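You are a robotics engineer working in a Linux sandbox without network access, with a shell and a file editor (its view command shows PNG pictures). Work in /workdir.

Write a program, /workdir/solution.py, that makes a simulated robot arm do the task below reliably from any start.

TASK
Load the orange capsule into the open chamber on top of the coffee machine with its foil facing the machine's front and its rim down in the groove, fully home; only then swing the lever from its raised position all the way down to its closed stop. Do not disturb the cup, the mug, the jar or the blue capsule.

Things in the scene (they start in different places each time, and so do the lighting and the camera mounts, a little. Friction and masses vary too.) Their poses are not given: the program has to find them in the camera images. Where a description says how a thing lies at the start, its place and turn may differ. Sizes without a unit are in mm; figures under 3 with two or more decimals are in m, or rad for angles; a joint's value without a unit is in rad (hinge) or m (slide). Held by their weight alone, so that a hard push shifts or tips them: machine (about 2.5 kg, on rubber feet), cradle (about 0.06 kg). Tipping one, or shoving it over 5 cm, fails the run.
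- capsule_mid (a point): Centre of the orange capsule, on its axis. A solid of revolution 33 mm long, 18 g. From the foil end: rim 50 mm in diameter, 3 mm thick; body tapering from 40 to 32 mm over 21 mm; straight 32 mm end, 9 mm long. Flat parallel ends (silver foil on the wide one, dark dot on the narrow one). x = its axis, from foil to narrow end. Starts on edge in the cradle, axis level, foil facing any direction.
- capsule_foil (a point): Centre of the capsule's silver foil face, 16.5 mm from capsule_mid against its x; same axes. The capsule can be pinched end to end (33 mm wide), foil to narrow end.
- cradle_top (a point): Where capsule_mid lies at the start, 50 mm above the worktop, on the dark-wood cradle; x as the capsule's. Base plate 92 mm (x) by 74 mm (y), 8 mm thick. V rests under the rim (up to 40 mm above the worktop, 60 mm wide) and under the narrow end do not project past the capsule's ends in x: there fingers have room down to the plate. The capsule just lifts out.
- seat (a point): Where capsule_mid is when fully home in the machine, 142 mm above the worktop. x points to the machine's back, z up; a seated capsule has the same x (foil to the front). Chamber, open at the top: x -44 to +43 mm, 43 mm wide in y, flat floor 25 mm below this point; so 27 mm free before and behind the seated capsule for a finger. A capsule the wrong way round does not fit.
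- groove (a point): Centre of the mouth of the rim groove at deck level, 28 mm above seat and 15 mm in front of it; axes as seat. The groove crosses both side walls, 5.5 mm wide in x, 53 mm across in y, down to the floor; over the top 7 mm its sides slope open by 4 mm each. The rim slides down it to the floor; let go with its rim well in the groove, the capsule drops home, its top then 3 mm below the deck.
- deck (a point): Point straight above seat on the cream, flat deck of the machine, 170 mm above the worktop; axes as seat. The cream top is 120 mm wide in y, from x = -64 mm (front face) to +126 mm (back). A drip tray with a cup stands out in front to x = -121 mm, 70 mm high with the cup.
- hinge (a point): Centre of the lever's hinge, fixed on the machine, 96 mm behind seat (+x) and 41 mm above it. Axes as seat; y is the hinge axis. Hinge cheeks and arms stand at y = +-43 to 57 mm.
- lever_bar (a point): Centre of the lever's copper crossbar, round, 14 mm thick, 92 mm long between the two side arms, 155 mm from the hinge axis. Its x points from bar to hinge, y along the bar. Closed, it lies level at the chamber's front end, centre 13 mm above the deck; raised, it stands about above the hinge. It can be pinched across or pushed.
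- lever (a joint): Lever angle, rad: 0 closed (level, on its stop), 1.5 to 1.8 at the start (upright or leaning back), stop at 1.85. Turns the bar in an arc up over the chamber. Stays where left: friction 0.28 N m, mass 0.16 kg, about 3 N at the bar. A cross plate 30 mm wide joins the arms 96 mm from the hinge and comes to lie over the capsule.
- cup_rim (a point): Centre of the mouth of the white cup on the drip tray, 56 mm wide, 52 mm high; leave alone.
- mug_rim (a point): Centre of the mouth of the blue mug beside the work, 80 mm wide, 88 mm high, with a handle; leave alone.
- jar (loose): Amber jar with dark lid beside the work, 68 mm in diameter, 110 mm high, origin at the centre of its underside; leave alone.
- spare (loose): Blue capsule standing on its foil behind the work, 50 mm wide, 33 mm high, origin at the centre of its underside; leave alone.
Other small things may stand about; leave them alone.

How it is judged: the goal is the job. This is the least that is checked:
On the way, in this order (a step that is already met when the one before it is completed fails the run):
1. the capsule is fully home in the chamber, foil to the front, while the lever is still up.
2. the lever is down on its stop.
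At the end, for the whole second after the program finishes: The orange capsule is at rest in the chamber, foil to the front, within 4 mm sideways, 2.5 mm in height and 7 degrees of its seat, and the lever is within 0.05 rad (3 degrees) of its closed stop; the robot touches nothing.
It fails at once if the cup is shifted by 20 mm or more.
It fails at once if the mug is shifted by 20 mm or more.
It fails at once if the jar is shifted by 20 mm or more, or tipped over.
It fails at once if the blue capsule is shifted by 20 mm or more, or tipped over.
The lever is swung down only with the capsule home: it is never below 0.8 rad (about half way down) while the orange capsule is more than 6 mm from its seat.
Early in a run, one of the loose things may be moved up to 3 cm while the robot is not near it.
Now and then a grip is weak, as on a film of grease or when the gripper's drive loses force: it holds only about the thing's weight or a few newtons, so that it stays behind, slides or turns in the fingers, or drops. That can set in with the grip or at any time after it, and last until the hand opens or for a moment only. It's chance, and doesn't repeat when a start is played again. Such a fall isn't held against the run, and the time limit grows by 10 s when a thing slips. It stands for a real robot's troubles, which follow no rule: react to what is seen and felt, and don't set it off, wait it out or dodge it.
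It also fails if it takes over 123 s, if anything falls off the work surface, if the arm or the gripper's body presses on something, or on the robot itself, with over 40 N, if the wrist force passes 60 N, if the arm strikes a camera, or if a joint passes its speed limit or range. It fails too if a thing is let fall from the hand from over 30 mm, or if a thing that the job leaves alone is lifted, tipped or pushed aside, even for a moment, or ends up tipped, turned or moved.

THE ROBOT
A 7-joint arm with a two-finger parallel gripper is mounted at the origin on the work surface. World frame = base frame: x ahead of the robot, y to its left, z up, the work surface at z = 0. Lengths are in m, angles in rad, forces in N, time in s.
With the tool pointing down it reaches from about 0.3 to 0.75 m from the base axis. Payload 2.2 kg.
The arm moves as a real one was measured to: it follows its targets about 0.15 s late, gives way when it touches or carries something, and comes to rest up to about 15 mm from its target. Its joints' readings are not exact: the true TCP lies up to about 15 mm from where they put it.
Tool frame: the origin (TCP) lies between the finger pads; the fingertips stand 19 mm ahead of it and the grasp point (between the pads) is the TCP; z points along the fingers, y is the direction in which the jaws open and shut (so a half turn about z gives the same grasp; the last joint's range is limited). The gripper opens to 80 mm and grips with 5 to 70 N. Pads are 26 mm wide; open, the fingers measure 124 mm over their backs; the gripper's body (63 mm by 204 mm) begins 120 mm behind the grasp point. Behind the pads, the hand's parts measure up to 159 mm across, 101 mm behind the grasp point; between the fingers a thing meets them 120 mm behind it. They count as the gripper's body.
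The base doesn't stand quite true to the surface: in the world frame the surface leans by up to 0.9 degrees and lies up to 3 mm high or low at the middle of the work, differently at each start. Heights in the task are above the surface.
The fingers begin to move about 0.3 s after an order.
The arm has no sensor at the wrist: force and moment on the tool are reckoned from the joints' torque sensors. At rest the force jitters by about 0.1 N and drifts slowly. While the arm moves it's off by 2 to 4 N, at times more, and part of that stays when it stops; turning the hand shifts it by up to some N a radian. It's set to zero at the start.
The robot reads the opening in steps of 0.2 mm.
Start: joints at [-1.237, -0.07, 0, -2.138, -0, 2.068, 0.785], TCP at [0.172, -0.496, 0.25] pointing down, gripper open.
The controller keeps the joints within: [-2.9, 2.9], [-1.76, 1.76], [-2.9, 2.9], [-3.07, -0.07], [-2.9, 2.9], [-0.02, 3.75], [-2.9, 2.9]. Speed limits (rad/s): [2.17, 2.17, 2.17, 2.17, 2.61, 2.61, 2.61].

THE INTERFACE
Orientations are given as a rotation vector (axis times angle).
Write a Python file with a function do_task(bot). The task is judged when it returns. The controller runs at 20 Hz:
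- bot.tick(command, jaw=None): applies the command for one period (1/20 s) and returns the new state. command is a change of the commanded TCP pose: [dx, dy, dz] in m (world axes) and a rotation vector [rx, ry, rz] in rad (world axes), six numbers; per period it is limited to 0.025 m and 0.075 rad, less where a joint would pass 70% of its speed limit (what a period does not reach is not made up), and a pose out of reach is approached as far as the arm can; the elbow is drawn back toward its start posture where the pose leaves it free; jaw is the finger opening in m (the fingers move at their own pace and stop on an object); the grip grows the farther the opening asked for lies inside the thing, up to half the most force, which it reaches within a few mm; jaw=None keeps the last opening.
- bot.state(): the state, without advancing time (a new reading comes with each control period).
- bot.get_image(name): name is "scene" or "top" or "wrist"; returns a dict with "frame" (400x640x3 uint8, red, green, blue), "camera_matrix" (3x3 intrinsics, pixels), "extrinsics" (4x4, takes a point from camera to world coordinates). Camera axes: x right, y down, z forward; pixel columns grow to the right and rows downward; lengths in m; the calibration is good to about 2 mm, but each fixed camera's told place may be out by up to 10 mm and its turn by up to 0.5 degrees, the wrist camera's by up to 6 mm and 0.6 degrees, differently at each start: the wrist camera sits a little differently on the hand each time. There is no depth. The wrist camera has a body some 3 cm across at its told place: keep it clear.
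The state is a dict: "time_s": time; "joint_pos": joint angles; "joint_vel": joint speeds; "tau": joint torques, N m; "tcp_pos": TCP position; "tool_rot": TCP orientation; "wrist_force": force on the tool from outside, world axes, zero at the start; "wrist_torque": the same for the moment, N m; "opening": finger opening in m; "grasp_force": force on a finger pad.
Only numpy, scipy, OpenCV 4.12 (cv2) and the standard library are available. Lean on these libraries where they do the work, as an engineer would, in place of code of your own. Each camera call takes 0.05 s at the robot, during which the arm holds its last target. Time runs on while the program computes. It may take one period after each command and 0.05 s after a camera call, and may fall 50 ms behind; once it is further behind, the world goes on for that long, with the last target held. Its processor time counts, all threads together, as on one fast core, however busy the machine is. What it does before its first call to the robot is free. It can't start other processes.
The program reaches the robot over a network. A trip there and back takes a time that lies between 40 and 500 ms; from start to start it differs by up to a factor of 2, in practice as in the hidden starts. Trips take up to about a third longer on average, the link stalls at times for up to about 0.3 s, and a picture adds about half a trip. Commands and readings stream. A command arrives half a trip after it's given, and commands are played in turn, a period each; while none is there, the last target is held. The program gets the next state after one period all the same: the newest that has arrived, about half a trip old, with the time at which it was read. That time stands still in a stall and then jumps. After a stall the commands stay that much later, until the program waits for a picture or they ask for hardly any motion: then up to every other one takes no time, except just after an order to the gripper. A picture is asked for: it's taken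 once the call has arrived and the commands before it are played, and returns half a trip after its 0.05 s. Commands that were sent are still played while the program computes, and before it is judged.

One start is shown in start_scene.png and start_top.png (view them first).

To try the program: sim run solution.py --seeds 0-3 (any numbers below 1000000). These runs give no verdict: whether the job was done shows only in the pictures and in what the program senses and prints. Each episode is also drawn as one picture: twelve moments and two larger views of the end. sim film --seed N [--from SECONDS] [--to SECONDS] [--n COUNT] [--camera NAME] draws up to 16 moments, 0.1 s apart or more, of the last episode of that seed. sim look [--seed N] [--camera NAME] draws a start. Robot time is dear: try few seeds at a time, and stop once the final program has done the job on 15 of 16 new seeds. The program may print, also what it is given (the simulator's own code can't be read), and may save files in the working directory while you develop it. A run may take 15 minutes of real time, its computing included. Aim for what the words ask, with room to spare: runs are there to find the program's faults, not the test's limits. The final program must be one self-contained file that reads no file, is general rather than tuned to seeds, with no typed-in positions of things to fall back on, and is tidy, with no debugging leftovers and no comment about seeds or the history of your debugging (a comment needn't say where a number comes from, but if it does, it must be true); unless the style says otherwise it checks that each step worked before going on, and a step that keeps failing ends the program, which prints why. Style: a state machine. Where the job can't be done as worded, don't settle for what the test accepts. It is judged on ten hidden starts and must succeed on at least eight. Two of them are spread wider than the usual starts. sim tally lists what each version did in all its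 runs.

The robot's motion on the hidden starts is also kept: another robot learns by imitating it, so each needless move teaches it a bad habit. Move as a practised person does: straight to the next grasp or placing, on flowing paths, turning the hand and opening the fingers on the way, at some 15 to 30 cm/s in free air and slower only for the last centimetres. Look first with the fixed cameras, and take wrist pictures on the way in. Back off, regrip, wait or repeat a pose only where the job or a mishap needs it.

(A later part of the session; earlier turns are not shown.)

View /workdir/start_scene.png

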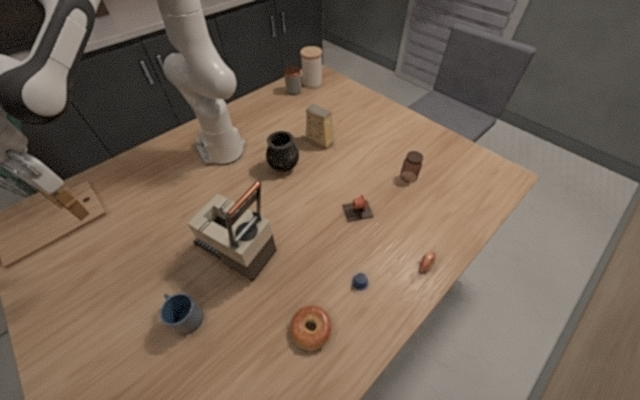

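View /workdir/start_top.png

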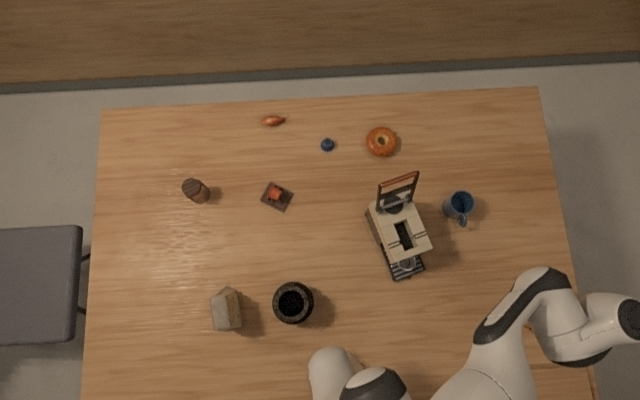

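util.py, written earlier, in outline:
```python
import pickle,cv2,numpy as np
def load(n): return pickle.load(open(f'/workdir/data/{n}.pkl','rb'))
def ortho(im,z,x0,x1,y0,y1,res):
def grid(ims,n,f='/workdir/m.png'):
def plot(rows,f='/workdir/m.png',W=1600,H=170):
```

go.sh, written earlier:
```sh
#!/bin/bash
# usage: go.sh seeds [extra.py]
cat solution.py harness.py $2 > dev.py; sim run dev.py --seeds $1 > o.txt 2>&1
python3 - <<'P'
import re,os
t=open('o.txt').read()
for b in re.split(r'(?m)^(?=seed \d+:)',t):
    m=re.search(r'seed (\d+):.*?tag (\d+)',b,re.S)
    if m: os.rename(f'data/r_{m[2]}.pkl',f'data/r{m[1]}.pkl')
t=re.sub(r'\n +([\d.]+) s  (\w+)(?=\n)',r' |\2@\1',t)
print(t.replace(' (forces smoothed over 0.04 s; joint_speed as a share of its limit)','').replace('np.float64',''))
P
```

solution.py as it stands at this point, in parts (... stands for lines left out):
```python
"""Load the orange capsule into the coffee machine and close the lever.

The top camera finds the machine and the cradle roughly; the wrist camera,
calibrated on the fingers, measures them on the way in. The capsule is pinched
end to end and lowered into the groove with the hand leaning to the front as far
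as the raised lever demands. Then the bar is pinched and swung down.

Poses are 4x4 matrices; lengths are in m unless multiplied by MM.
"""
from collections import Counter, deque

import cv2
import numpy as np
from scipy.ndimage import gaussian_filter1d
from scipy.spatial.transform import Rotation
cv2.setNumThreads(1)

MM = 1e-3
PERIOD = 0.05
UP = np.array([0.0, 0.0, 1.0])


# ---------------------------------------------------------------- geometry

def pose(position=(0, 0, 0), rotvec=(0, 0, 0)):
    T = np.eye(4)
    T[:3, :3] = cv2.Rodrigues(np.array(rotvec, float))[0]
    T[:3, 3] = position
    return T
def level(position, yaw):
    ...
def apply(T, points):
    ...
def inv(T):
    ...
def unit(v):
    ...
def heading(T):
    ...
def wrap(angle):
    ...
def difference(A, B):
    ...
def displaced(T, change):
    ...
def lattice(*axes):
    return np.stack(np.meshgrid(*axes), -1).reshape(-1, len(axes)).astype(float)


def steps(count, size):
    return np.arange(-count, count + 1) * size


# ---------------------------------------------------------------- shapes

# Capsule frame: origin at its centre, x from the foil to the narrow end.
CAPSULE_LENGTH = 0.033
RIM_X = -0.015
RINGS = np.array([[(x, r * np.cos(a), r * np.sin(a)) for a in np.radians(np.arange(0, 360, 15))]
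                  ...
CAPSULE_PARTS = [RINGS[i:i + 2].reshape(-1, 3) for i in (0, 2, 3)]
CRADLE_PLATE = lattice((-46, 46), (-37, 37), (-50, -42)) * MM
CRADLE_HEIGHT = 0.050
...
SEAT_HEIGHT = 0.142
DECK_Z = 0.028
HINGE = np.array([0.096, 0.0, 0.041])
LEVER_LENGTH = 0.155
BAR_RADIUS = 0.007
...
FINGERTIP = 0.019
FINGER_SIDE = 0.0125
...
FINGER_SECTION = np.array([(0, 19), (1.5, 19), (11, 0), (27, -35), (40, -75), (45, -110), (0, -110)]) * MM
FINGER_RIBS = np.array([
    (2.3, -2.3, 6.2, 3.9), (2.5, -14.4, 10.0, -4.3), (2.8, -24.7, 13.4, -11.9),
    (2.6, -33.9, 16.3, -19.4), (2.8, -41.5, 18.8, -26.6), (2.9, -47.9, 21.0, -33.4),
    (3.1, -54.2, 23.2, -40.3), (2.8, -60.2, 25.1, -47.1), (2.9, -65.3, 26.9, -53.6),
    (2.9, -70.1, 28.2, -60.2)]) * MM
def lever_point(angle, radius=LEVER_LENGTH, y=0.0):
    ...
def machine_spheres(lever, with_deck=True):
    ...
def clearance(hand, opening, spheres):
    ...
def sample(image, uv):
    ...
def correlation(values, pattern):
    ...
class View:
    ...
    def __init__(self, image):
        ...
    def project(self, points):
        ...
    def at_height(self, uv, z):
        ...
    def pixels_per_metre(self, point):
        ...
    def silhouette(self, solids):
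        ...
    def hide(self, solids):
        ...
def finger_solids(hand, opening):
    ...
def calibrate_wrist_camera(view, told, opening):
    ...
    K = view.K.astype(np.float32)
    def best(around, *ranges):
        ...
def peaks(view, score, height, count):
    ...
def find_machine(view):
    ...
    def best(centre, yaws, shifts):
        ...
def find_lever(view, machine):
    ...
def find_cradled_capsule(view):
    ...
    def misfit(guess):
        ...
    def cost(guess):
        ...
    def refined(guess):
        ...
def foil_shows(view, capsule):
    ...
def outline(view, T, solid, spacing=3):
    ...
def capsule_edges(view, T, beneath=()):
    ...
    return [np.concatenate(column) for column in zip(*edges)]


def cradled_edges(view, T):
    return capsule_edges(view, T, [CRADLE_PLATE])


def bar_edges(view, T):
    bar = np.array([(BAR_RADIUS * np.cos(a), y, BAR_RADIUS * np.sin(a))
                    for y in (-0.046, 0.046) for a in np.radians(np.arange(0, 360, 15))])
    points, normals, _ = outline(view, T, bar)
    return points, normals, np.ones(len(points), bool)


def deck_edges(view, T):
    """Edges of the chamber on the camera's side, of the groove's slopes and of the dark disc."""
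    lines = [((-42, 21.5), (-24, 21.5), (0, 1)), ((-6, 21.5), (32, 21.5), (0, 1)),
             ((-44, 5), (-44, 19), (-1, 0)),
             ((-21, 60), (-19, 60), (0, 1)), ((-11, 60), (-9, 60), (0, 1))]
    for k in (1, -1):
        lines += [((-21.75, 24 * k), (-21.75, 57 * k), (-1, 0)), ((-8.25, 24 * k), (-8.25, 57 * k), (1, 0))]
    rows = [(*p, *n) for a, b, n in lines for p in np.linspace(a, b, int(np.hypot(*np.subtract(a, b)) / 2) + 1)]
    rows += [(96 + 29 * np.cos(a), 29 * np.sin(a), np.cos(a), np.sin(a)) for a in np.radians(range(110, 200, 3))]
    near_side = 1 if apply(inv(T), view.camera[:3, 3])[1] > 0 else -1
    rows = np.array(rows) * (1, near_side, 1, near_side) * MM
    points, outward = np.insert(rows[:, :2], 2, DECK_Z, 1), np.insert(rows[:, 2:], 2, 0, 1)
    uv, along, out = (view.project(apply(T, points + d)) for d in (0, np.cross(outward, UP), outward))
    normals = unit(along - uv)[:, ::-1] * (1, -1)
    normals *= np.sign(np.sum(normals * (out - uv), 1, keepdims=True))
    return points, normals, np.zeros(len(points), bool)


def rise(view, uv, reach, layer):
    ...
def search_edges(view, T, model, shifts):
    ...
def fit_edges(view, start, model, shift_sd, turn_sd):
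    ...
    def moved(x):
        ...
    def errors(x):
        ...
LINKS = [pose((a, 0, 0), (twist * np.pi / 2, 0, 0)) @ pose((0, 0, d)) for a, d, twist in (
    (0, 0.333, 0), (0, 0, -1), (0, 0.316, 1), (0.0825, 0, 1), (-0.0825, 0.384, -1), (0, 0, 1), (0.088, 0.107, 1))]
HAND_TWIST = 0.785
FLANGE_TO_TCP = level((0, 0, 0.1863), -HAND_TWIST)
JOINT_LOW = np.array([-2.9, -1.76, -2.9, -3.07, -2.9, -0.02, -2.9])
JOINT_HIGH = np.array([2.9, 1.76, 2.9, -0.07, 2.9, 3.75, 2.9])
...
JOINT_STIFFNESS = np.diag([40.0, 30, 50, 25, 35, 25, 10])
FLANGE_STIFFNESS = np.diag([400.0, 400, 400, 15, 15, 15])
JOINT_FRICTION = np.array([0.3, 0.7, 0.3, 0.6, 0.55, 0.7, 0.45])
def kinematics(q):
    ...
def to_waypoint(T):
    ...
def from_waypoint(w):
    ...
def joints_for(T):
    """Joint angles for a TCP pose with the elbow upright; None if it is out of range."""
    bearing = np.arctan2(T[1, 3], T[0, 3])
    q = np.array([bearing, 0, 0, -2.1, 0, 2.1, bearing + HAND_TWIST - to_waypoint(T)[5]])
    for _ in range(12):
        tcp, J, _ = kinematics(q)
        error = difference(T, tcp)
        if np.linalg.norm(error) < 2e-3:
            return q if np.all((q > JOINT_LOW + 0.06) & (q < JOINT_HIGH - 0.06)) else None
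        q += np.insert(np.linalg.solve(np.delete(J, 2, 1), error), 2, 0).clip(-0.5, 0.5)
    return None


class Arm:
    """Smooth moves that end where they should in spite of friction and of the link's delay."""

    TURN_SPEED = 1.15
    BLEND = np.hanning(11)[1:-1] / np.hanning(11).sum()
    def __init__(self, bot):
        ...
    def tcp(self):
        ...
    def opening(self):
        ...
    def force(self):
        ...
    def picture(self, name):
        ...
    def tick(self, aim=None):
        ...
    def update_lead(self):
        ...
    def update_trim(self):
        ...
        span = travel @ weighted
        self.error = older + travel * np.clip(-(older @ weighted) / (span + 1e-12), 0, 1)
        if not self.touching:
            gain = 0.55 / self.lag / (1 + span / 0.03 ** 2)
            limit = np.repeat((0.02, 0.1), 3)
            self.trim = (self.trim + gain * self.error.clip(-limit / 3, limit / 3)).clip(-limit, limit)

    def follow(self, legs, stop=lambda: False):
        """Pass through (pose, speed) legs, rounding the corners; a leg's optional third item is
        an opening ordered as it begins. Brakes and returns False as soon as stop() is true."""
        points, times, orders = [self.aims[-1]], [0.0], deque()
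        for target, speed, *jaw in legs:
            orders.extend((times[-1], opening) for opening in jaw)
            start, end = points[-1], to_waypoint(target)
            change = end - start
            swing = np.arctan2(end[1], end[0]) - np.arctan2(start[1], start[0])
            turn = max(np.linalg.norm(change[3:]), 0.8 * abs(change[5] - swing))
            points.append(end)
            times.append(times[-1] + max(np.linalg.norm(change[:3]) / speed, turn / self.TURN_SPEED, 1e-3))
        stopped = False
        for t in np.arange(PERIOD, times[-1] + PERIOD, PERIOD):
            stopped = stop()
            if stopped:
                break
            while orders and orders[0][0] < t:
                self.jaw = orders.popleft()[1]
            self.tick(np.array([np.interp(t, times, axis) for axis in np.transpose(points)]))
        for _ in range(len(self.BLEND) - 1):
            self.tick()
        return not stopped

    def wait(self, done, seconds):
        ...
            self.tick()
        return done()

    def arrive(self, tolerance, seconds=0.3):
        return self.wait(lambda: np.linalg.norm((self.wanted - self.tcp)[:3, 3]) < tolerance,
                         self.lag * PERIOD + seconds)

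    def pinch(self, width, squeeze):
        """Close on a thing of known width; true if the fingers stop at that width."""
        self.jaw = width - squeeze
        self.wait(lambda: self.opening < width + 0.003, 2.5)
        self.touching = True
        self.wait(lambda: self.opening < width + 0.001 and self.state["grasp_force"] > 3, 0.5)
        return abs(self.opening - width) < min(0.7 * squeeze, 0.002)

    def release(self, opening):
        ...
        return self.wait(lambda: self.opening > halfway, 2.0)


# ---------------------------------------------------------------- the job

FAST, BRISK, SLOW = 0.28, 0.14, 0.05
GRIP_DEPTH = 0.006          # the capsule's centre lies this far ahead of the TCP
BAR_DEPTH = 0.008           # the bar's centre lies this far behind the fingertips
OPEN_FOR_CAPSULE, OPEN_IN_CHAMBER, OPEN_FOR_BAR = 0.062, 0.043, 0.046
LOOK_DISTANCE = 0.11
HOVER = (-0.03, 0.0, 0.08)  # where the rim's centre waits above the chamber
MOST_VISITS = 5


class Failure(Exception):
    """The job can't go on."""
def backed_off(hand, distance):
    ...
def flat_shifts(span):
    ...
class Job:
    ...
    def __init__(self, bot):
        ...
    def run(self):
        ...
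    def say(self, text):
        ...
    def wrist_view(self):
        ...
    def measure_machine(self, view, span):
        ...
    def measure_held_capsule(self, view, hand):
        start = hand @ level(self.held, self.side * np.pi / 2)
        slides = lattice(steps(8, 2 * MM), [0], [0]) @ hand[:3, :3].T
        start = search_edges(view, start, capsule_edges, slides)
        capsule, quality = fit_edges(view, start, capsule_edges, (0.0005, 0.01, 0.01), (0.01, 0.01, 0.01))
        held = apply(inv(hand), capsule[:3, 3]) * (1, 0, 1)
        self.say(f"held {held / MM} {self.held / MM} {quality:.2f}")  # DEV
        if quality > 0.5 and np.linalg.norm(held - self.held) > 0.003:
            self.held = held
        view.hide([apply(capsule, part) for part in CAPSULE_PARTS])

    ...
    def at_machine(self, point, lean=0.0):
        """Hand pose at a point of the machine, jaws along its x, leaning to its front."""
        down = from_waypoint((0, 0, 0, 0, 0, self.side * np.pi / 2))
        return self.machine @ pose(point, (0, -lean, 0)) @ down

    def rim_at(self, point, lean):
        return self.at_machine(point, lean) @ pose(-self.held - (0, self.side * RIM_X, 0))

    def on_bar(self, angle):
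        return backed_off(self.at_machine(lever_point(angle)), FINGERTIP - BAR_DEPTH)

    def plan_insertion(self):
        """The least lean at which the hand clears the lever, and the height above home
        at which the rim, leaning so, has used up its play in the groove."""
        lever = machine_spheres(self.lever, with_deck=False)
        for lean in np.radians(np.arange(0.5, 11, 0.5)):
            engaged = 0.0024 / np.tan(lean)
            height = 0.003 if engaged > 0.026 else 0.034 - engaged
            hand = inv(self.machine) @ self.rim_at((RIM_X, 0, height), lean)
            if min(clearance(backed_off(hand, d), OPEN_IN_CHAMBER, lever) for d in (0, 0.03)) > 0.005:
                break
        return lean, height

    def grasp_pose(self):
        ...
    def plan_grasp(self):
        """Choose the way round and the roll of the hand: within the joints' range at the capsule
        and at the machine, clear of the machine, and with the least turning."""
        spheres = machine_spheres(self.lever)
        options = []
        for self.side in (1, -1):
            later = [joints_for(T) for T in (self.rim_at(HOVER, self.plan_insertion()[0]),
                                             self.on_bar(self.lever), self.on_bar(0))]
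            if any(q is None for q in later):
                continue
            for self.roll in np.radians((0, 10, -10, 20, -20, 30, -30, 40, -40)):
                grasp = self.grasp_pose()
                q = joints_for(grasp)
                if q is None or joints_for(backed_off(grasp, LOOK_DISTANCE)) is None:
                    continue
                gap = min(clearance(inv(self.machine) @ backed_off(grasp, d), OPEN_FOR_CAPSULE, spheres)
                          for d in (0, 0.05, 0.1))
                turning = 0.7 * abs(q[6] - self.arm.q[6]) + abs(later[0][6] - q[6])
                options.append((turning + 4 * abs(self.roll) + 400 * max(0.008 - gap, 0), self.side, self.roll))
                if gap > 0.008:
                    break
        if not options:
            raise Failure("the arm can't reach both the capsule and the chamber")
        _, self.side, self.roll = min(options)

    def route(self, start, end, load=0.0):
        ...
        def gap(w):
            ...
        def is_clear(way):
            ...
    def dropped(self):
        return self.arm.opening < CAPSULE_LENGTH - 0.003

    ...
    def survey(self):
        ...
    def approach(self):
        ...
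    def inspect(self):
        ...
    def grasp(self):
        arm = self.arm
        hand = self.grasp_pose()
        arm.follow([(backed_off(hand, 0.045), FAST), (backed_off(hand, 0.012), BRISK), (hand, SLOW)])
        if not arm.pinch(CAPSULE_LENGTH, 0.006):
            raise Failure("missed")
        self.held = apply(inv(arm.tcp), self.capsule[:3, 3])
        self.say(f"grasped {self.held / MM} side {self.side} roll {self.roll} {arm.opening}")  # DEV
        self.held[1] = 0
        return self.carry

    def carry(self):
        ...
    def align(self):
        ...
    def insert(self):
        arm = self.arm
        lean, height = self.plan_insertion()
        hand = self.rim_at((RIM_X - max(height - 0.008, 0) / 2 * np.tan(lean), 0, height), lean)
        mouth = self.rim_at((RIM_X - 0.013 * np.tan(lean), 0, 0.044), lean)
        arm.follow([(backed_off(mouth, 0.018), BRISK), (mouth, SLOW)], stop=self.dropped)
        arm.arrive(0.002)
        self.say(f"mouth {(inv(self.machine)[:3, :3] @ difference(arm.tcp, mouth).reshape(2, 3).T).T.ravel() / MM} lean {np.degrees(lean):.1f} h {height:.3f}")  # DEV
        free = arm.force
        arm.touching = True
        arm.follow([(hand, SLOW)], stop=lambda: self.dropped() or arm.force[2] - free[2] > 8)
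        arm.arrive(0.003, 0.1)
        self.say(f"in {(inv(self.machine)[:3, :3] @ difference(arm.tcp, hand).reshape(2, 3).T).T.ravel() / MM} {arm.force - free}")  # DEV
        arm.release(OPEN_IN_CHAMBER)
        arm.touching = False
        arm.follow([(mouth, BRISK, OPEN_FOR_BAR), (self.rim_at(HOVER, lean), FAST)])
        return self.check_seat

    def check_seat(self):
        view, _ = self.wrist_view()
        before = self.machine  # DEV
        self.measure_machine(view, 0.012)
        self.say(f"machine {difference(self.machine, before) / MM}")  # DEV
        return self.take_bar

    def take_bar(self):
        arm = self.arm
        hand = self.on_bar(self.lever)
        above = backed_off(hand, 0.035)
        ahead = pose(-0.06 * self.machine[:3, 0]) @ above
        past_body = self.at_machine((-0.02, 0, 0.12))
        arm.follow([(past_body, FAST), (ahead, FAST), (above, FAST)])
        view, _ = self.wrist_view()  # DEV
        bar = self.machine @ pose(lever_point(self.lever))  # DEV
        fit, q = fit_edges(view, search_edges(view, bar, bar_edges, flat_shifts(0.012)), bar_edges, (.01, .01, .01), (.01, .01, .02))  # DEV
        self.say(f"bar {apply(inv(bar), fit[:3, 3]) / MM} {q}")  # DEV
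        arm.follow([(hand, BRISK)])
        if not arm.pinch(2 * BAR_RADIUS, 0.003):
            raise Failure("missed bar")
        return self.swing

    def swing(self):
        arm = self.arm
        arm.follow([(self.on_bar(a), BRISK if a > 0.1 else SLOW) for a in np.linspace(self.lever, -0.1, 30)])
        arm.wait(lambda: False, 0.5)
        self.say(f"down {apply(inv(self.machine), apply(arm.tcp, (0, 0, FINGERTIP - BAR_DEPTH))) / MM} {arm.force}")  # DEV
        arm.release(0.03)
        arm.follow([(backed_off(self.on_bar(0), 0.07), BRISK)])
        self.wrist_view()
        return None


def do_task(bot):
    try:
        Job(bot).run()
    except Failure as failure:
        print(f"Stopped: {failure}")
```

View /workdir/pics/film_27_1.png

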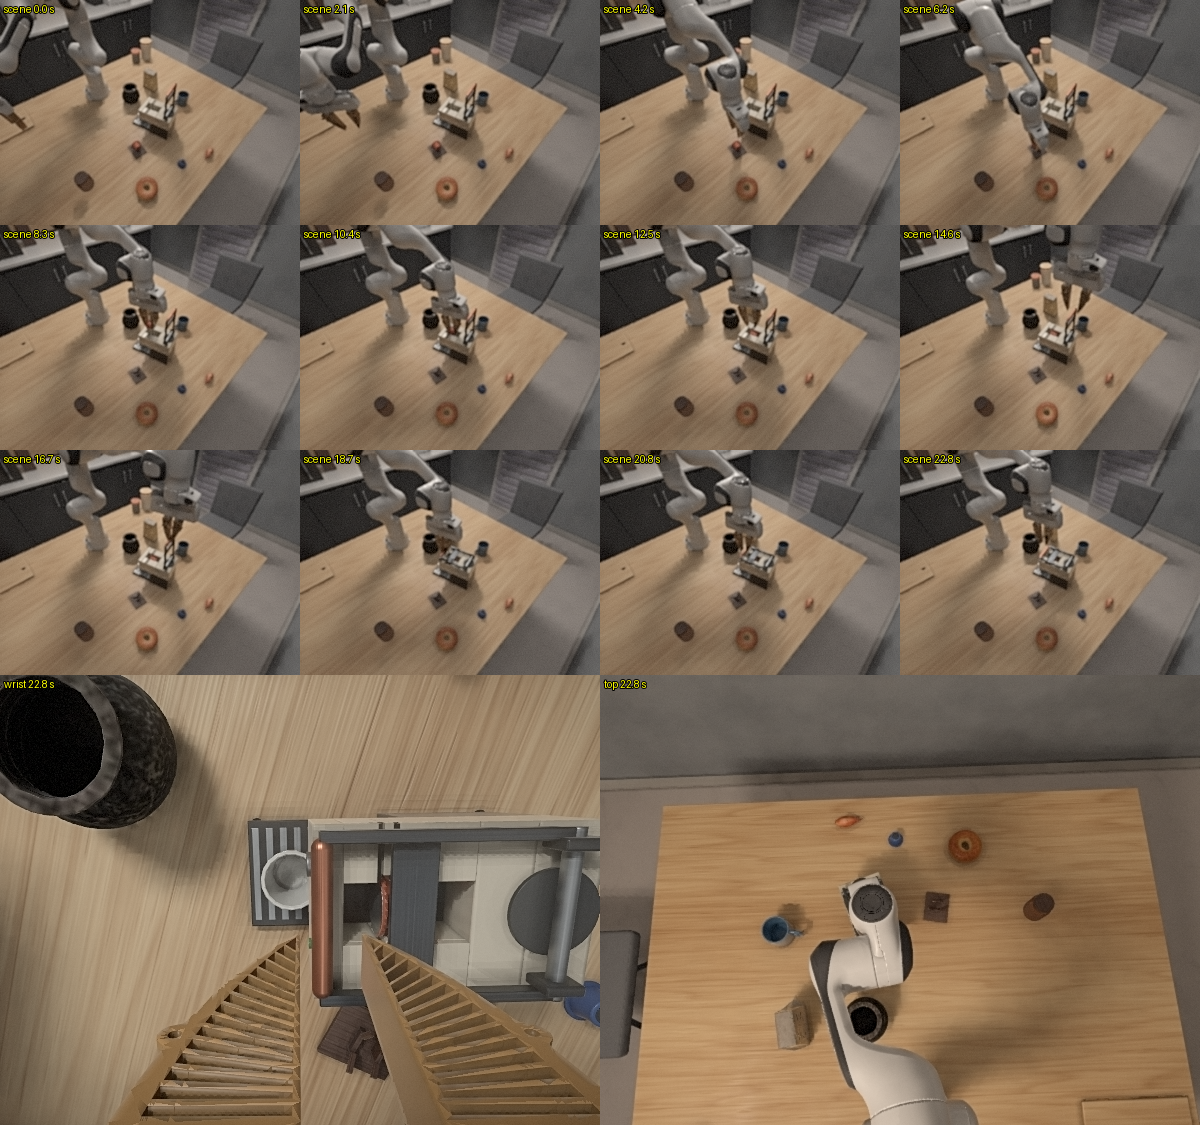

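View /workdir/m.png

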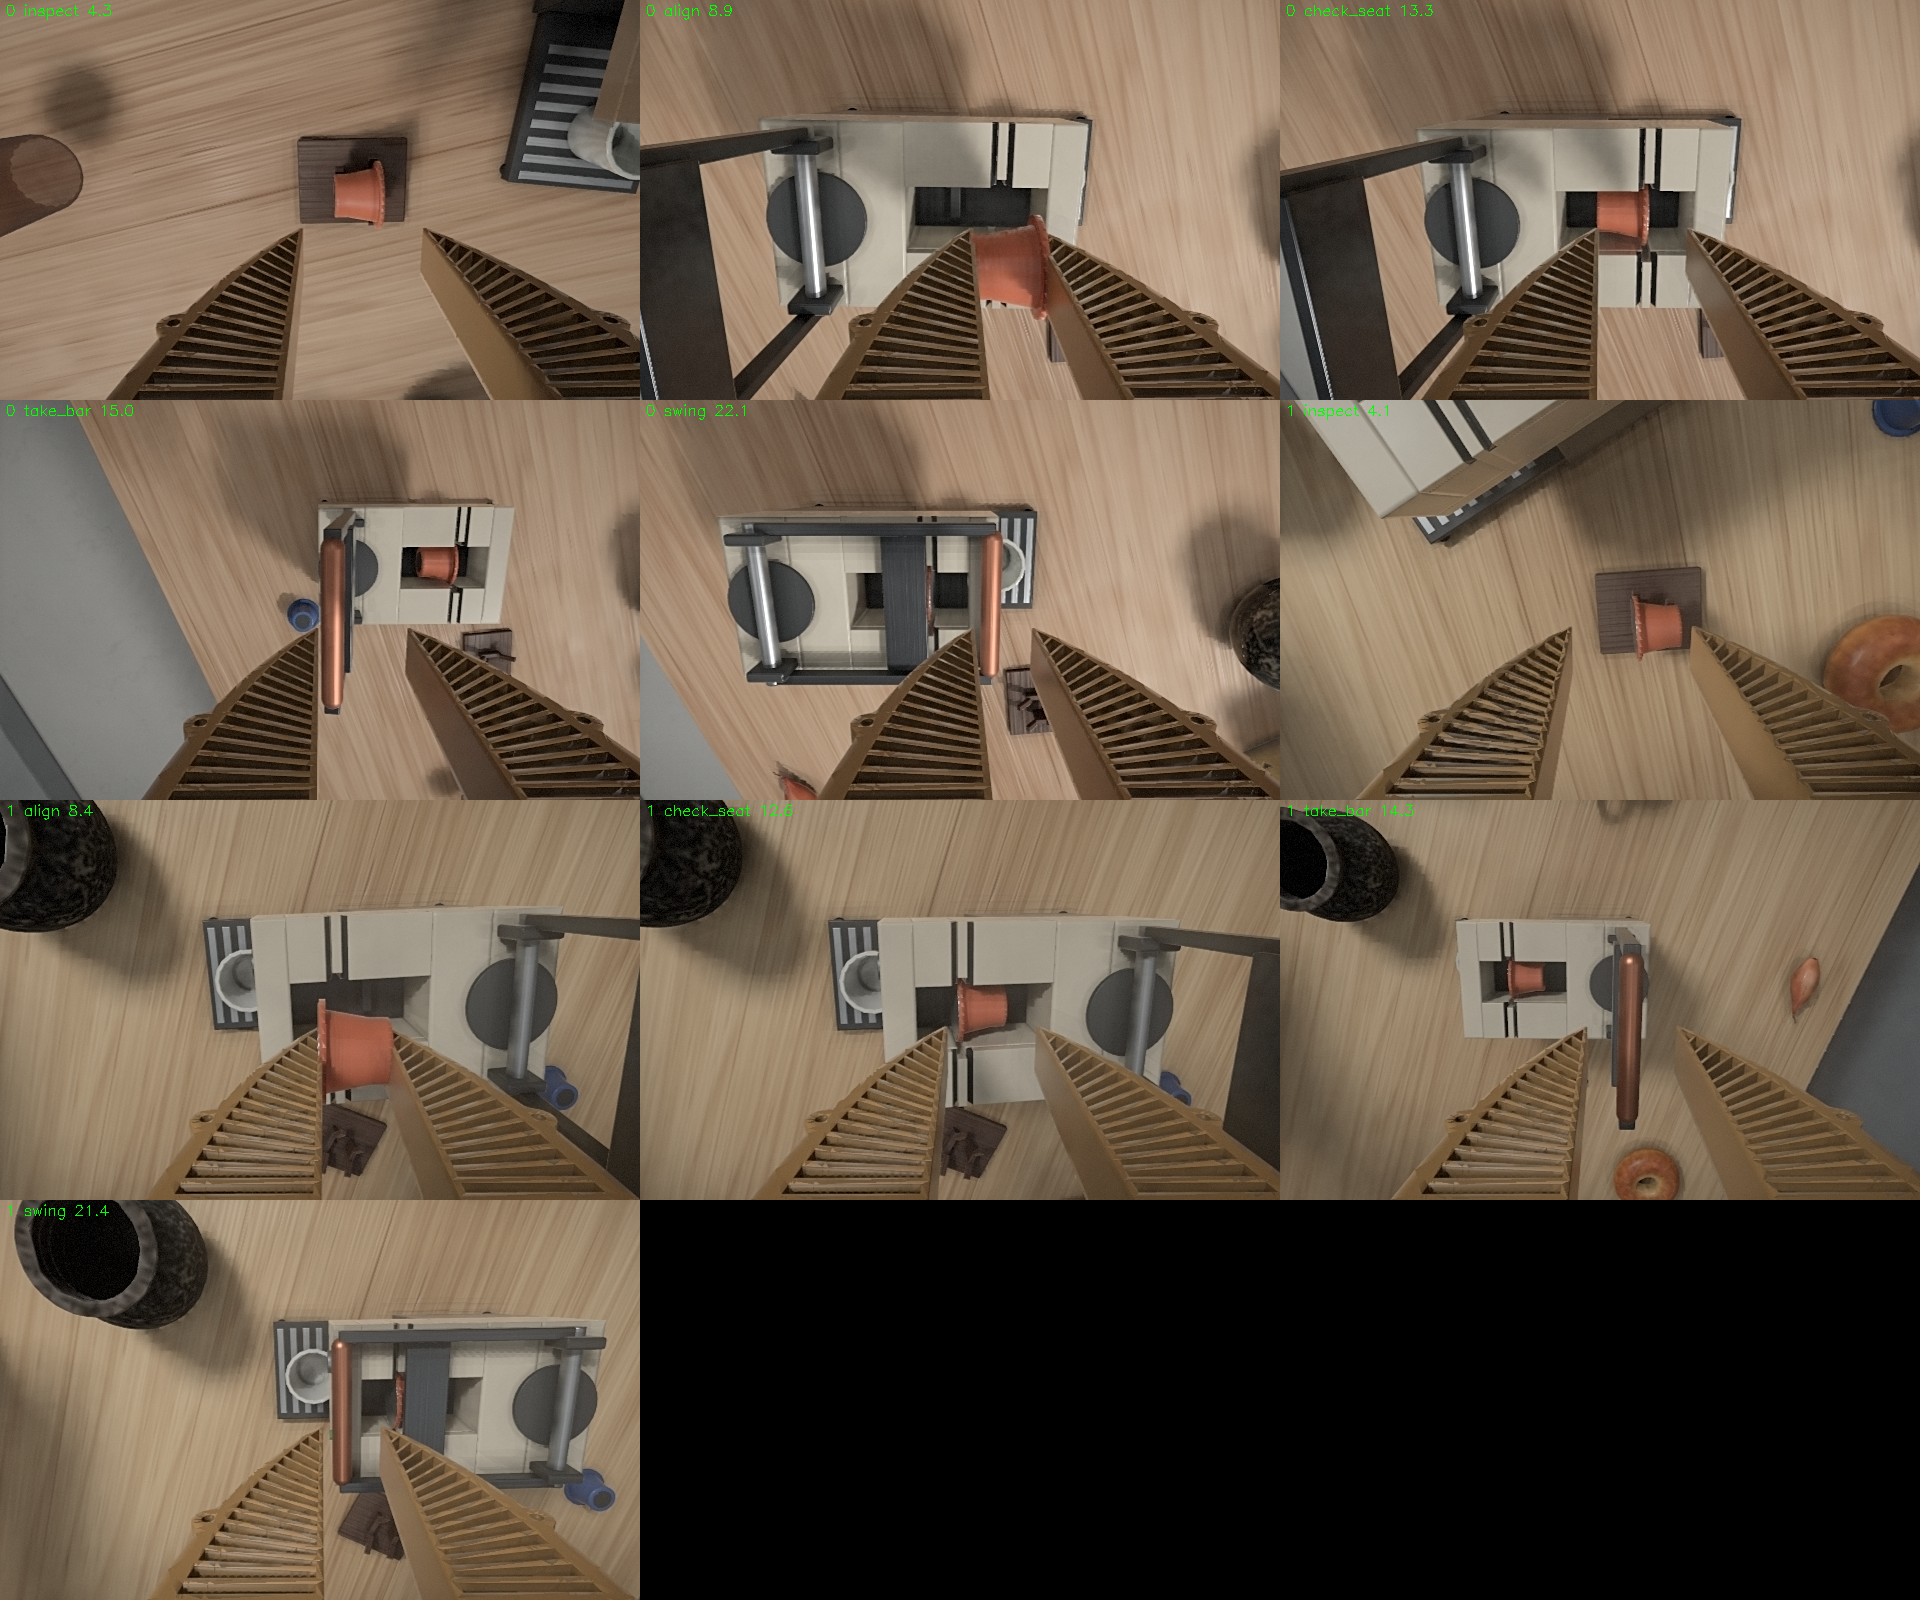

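```bash
cd /workdir; cat > tr.py <<'E'
import sys; from util import *; from solution import *
log,pics,notes=load('r'+sys.argv[1]); t=np.array([l[3]['time_s'] for l in log]); M=[p[3]['machine'] for p in pics if 'machine' in p[3]][-1]
a,b=(float(sys.argv[2]),float(sys.argv[3])) if len(sys.argv)>2 else (0,999); log=[l for l,x in zip(log,t) if a<=x<=b]; t=t[(t>=a)&(t<=b)]
g=lambda k:np.array([l[3][k] for l in log]); P=apply(inv(M),g('tcp_pos'))*1e3; W=apply(inv(M),[l[0][:3,3] for l in log])*1e3
sp=np.array([np.linalg.norm(kinematics(q)[1][:3]@v) for q,v in zip(g('joint_pos'),g('joint_vel'))])
plot([(n,t,[P[:,i],W[:,i]]) for i,n in enumerate('xyz')]+[('speed',t,[sp]),('err',t,list(np.array([l[4][:3]@M[:3,:3] for l in log]).T*1e3)),('trim',t,list(np.array([l[5][:3]@M[:3,:3] for l in log]).T*1e3)),('F',t,list((g('wrist_force')@M[:3,:3]).T)),('open/grip',t,[g('opening')*1e3,g('grasp_force')])],H=150)
E
python3 tr.py 1; cat > t6.py <<'E'
from util import *; from solution import *
def wv(p):
    v=View(p[1]); j=p[3]; h=v.camera@inv(j['told_mount']); v.camera=h@j['mount']; v.hide(finger_solids(h,p[2]['opening'])); return v,h,j
if __name__=='__main__':
  for s in (0,1):
    for p in load(f'r{s}')[1][4:]:
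        v,h,j=wv(p); M=j['machine']; T,q=fit_edges(v,search_edges(v,M,deck_edges,flat_shifts(.02)),deck_edges,(.02,.02,.02),(.01,.01,.1)); print(p[4],apply(inv(M),T[:3,3])*1e3,difference(T,M)[3:],q,(h[:3,3]-p[2]['tcp_pos'])*1e3,np.linalg.norm(kinematics(p[2]['joint_pos'])[1][:3]@p[2]['joint_vel']))
E
python3 t6.py
```

View /workdir/m.png

```text
check_seat [-0.0063 -0.2414 -0.3526] [-0.0014 -0.0059 -0.0004] 1.0 [ 2.8273 -0.8661 -5.5857] 0.007509266149373004
take_bar [ 0.935  -4.4296 -7.3209] [-0.0046 -0.0028 -0.0125] 1.0 [-10.0051   2.8521   5.7114] 0.02766150764753718
swing [ 1.32   -0.0753  1.3773] [ 0.0005 -0.0022 -0.0015] 0.6147540983606558 [ 0.3111 -0.0374 -0.4145] 0.005881599713809074
check_seat [ 0.1029  0.1027 -0.1542] [-0.0002 -0.0014 -0.0012] 1.0 [ 4.6489  0.6699 -7.7328] 0.02117396659714418
take_bar [-0.163  -7.0742 -3.6391] [-0.0028  0.0002 -0.0153] 1.0 [-6.606  -0.8462  2.6943] 0.025655760692822466
swing [ 0.3138 -1.6798  0.455 ] [-0.0012  0.0007 -0.0012] 0.6886792452830188 [ 0.8025  0.1492 -0.4562] 0.003459182347631435
```

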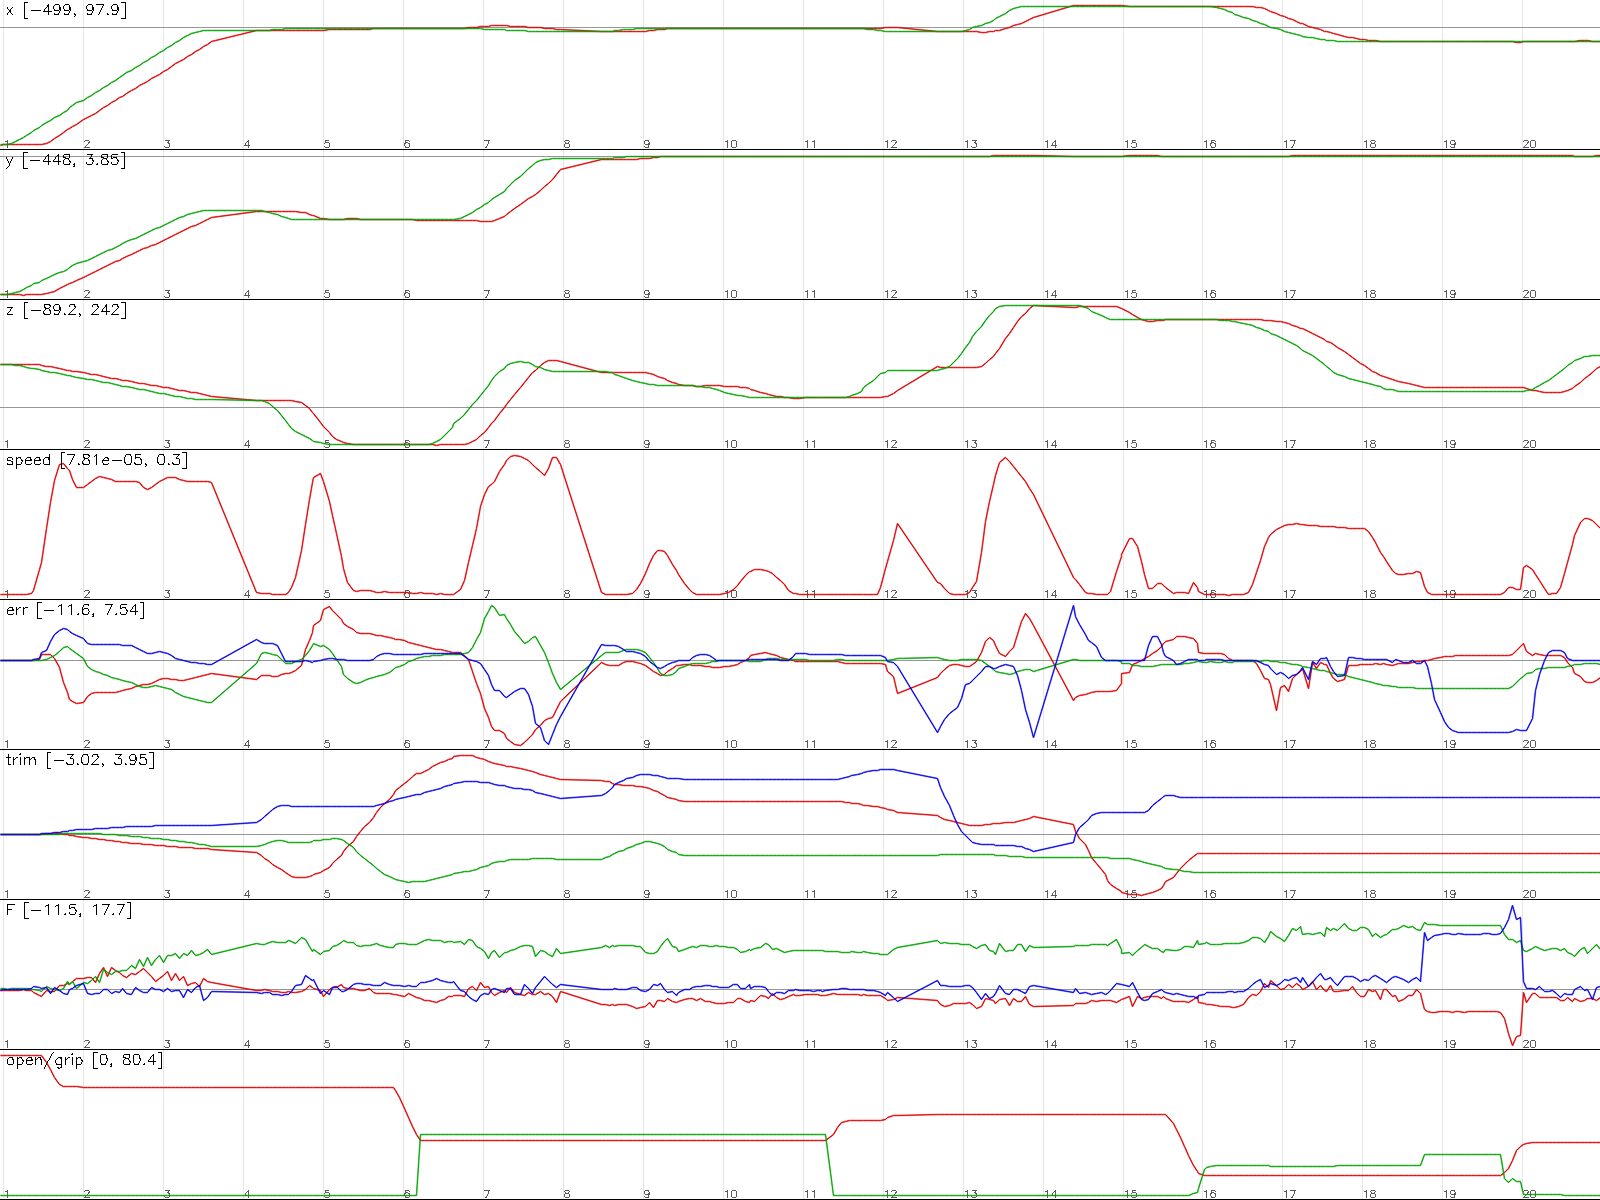

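```bash
cd /workdir; cat > ed.py <<'E'
import re
class Ed:
    def __init__(s): s.t=open('/workdir/solution.py').read()
    def rep(s,a,b): assert s.t.count(a)==1,(s.t.count(a),a); s.t=s.t.replace(a,b)
    def span(s,a,b,new):
        assert s.t.count(a)==1,(s.t.count(a),a); i=s.t.index(a); j=s.t.index(b,i+1); s.t=s.t[:i]+new+s.t[j:]
    def save(s): open('/workdir/solution.py','w').write(s.t)
E
python3 - <<'E'
from ed import *
e=Ed()
e.rep("Then the bar is pinched and swung down.","Then the fingertips sweep the lever down.")
e.rep("np.hanning(11)[1:-1] / np.hanning(11).sum()","np.hanning(14)[1:-1] / np.hanning(14).sum()")
e.span("def bar_edges","def deck_edges",'''def bar_edges(view, T):
    """The long sides of the lever's bar, which lies along y."""
    bar = np.array([(BAR_RADIUS * np.cos(a), y, BAR_RADIUS * np.sin(a))
                    for y in (-0.04, 0.04) for a in np.radians(np.arange(0, 360, 15))])
    points, normals, _ = outline(view, T, bar)
    keep = abs(points[:, 1]) < 0.039
    return points[keep], normals[keep], keep[keep]


''')
e.span("    def pinch(self","# ------------","")
e.t=e.t.replace("self.lag * PERIOD + seconds)\n\n#","self.lag * PERIOD + seconds)\n\n\n#")
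e.span("    def follow(self","            start, end = points",'''    def follow(self, legs, stop=lambda: False, then_jaw=None):
        """Pass through (pose, speed) legs, rounding the corners; the fingers start for then_jaw
        on arrival. Brakes and returns False as soon as stop() is true."""
        points, times = [self.aims[-1]], [0.0]
        for target, speed in legs:
''')
e.span("            while orders","            self.tick(np","")
e.rep('''        for _ in range(len(self.BLEND) - 1):
''','''        for remaining in range(len(self.BLEND) - 1, 0, -1):
            if remaining == 3 and not stopped:
                self.jaw = then_jaw
''')
e.span("BAR_DEPTH =","LOOK_DISTANCE",'''OPEN_FOR_CAPSULE, OPEN_IN_CHAMBER, OPEN_FOR_BAR = 0.062, 0.043, 0.034
SQUEEZED = CAPSULE_LENGTH - 0.008
''')
e.span("    def on_bar","    def plan_insertion",'''    def pushing(self, corner):
        """Hand pose, jaws along the bar, with the fingertips' front corners at a point of the machine."""
        tcp = corner + np.array([FINGER_SIDE, 0, FINGERTIP])
        return self.machine @ from_waypoint((*tcp, 0, 0, 0))

    def plan_sweep(self):
        """Way of the fingertips' front corners: the fingers' sides draw the bar forward, the corners
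        ride over it, and the tips press it down."""
        angles = np.linspace(self.lever, 0, 24)
        behind = BAR_RADIUS * np.sin(angles) - np.interp(angles, (0.35, 0.95), (FINGER_SIDE, 0))
        above = BAR_RADIUS * np.cos(angles) - np.interp(angles, (0.95, 1.5), (0, 0.013))
        return lever_point(angles) + np.c_[behind, 0 * angles, above]

''')
e.span("            later = [joints","                continue",'''            later = joints_for(self.rim_at(HOVER, self.plan_insertion()[0]))
            if later is None:
''')
e.rep("later[0][6]","later[6]")
e.rep(" and np.linalg.norm(held - self.held) > 0.003","")
e.rep("CAPSULE_LENGTH - 0.003","SQUEEZED + 0.003")
e.span("        arm.follow([(backed_off(hand, 0.045)","            raise",'''        arm.follow([(backed_off(hand, 0.06), FAST), (backed_off(hand, 0.012), BRISK), (hand, SLOW)],
                   then_jaw=SQUEEZED)
        arm.wait(lambda: arm.state["grasp_force"] > 10 or arm.opening < CAPSULE_LENGTH + 0.001, 2.5)
        if abs(arm.opening - CAPSULE_LENGTH) > 0.004:
''')
e.span("        arm.follow([(backed_off(mouth, 0.018)","def do_task",'''        free = arm.force
        arm.follow([(backed_off(mouth, 0.02), BRISK), (mouth, SLOW), (hand, SLOW)],
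                   stop=lambda: self.dropped() or arm.force[2] - free[2] > 8)
        arm.touching = True
        arm.arrive(0.004, 0.1)
        self.say(f"in {(inv(self.machine)[:3, :3] @ difference(arm.tcp, hand).reshape(2, 3).T).T.ravel() / MM} {arm.force - free} lean {np.degrees(lean):.1f} h {height:.3f}")  # DEV
        arm.jaw = OPEN_IN_CHAMBER
        arm.wait(lambda: arm.opening > CAPSULE_LENGTH + 0.001, 2)
        arm.touching = False
        arm.follow([(mouth, BRISK), (self.rim_at(HOVER, lean), FAST)])
        return self.check_seat

    def check_seat(self):
        view, _ = self.wrist_view()
        self.measure_machine(view, 0.012)
        view.hide([apply(self.machine, lattice((-0.064, 0.06), self.side * np.array((0.0215, 0.06)), [DECK_Z]))])
        fits = [fit_edges(view, self.machine @ pose(height * UP), capsule_edges, (0.001, 0.001, 0.02), (0.01, 0.05, 0.03))
                for height in (0, 0.015, 0.03)]
        self.say(f"seat {[(apply(inv(self.machine), T[:3, 3]) / MM, round(q, 2)) for T, q in fits]}")  # DEV
        return self.sweep

    def sweep(self):
        arm = self.arm
        corners = self.plan_sweep()
        bar = lever_point(self.lever)
        arm.jaw = OPEN_FOR_BAR
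        risen = to_waypoint(self.at_machine((-0.005, 0, 0.14)))
        risen[5] += 0.3 * (to_waypoint(self.pushing(bar))[5] - risen[5])
        legs = [(from_waypoint(risen), FAST), (self.pushing(bar + (-0.05, 0, 0.035)), FAST),
                (self.pushing(bar + (0.028, 0, 0.035)), 0.2), (self.pushing(corners[0] + (0.02, 0, 0)), 0.16)]
        legs += [(self.pushing(corner), 0.16) for corner in corners[:-1]]
        legs.append((self.pushing(corners[-1] - 0.008 * UP), SLOW))
        arm.follow(legs)
        arm.touching = True
        arm.wait(lambda: False, arm.lag * PERIOD - 0.15)
        self.say(f"down {apply(inv(self.machine), apply(arm.tcp, (0, 0, FINGERTIP))) / MM} {arm.force}")  # DEV
        arm.follow([(self.pushing(corners[-1] + 0.06 * UP), BRISK)])
        arm.touching = False
        return self.check_lever

    def check_lever(self):
        view, _ = self.wrist_view()
        self.lever = find_lever(view, self.machine)
        self.say(f"lever {self.lever}")  # DEV
        return None


''')
e.save()
E
./go.sh 2-5; python3 tr.py 2 10 30
```

View /workdir/m.png

```text
seed 2: ran (23.59 s, 0.22 s of it while the program computed)
  peaks: {'wrist_N': 8.47, 'joint_speed': 0.44}
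  printed: |survey@0.00
      0.76 s  lag 9 match 0.90 score 0.92 lever 1.530 |approach@0.76 |inspect@4.53
      4.98 s  capsule [(0.99), (0.77)] [  1.7  -5.2   7.2  -3.2 -19.5 -26.5] |grasp@4.98
      7.10 s  grasped [1.3 0.7 4.1] side -1 roll 0.0 0.032964 |carry@7.10 |align@11.27
     11.79 s  held [4.  0.  4.3] [1.3 0.  4.1] 1.00
     11.79 s  machine [-3.7 -3.3 -2.7 -0.6 -5.2 34.9] |insert@11.79
     13.51 s  in [-0.5  0.3  3.5  1.7  1.6 -2.1] [-2.3  0.2  0.1] lean 8.5 h 0.018 |check_seat@15.14
     15.61 s  seat [(array([ 1.2, -0.5, -4.4]), (1.0)), (array([ 0.9, -0.3, -0.8]), (0.97)), (array([ 0.2, -0.2,  4.7]), (0.59))] |sweep@15.61
     20.51 s  down [-60.5   2.1  44.7] [-1.4  1.4  6.4] |check_lever@21.56
     22.16 s  lever 0.495
    tag 6011120
seed 3: ran (21.5 s, 0.17 s of it while the program computed)
  peaks: {'wrist_N': 7.41, 'joint_speed': 0.43}
  printed: |survey@0.00
      0.89 s  lag 10 match 0.90 score 0.90 lever 1.485 |approach@0.89 |inspect@3.13
      3.71 s  capsule [(0.99), (0.8)] [  6.2   0.1  -1.  -13.5 -21.7  22.8] |grasp@3.71
      5.93 s  grasped [0.8 0.1 5. ] side 1 roll 0.0 0.031155000000000002 |carry@5.93 |align@8.86
      9.43 s  held [-1.1  0.   6. ] [0.8 0.  5. ] 1.00
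      9.43 s  machine [  1.    4.1   7.   -2.2 -16.5  17.8] |insert@9.43
     11.18 s  in [-1.  -0.9  2.2 -2.4  1.5  3. ] [2.3 0.2 0.9] lean 10.5 h 0.021 |check_seat@12.89
     13.45 s  seat [(array([0.6, 0.5, 1.5]), (0.97)), (array([0.5, 0.5, 1.7]), (0.97)), (array([-0.1, -0.1, 32.6]), (0.25))] |sweep@13.45
     18.38 s  down [-60.5  -0.4  42.8] [-1.6 -2.1  6.5] |check_lever@19.44
     20.03 s  lever 0.5
    tag 3179636
seed 4: ran (21.65 s, 0.19 s of it while the program computed)
  peaks: {'wrist_N': 9.33, 'joint_speed': 0.58}
  printed: |survey@0.00
      0.68 s  lag 8 match 0.89 score 0.92 lever 1.650 |approach@0.68 |inspect@4.22
      4.77 s  capsule [(0.98), (0.79)] [ 17.3  -6.9   8.1  -8.2 -17.6   9.9] |grasp@4.77
      6.83 s  grasped [-0.5 -0.9  3.1] side 1 roll 0.0 0.031557 |carry@6.83 |align@9.29
      9.72 s  held [-3.4 -0.   4.3] [-0.5  0.   3.1] 1.00
      9.72 s  machine [-5.8 -8.4  3.1 -1.8 -1.8 31.3] |insert@9.72
     11.77 s  in [-0.8  0.2  3.4 -1.2 -2.7  1. ] [-1.   1.5  0.8] lean 3.5 h 0.003 |check_seat@13.43
     13.82 s  seat [(array([-0.6, -0.8,  3.5]), (0.91)), (array([-0.6, -0.7,  3.8]), (0.94)), (array([ 0.1,  0.2, 35.3]), (0.22))] |sweep@13.82
     18.76 s  down [-60.3   0.7  45.2] [1.6 0.  9.5] |check_lever@19.80
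     20.22 s  lever 0.5650000000000001
    tag 9970033
seed 5: ran (21.93 s, 0.18 s of it while the program computed)
  peaks: {'wrist_N': 10.34, 'joint_speed': 0.41}
  printed: |survey@0.00
      0.94 s  lag 9 match 0.90 score 0.92 lever 1.760 |approach@0.94 |inspect@3.23
      3.68 s  capsule [(1.0), (0.82)] [ 10.4 -10.5   1.8 -10.  -17.3 -10. ] |grasp@3.68
      5.88 s  grasped [ 0.1 -0.8  4.9] side 1 roll 0.0 0.03216 |carry@5.88 |align@8.97
      9.46 s  held [-3.5 -0.   7.1] [0.1 0.  4.9] 1.00
      9.46 s  machine [-1.4  9.7  6.7 -2.6 -9.4 20.3] |insert@9.46
     11.53 s  in [-1.1 -0.8  2.3 -3.1  4.6  0.7] [-0.1  1.1 -1.7] lean 0.5 h 0.003 |check_seat@13.22
     13.73 s  seat [(array([0.5, 0.3, 0.1]), (1.0)), (array([0.4, 0.3, 0.5]), (1.0)), (array([-1.9, -2.4, 18.2]), (0.51))] |sweep@13.73
     18.88 s  down [-60.1  -2.1  44. ] [-0.8 -1.9  5.8] |check_lever@19.93
     20.50 s  lever 0.5700000000000001
    tag 9007807
seed 2 drawn, picture: /workdir/pics/film_31_2.png
seed 3 drawn, picture: /workdir/pics/film_31_3.png
seed 4 drawn, picture: /workdir/pics/film_31_4.png
seed 5 drawn, picture: /workdir/pics/film_31_5.png
4 run
```

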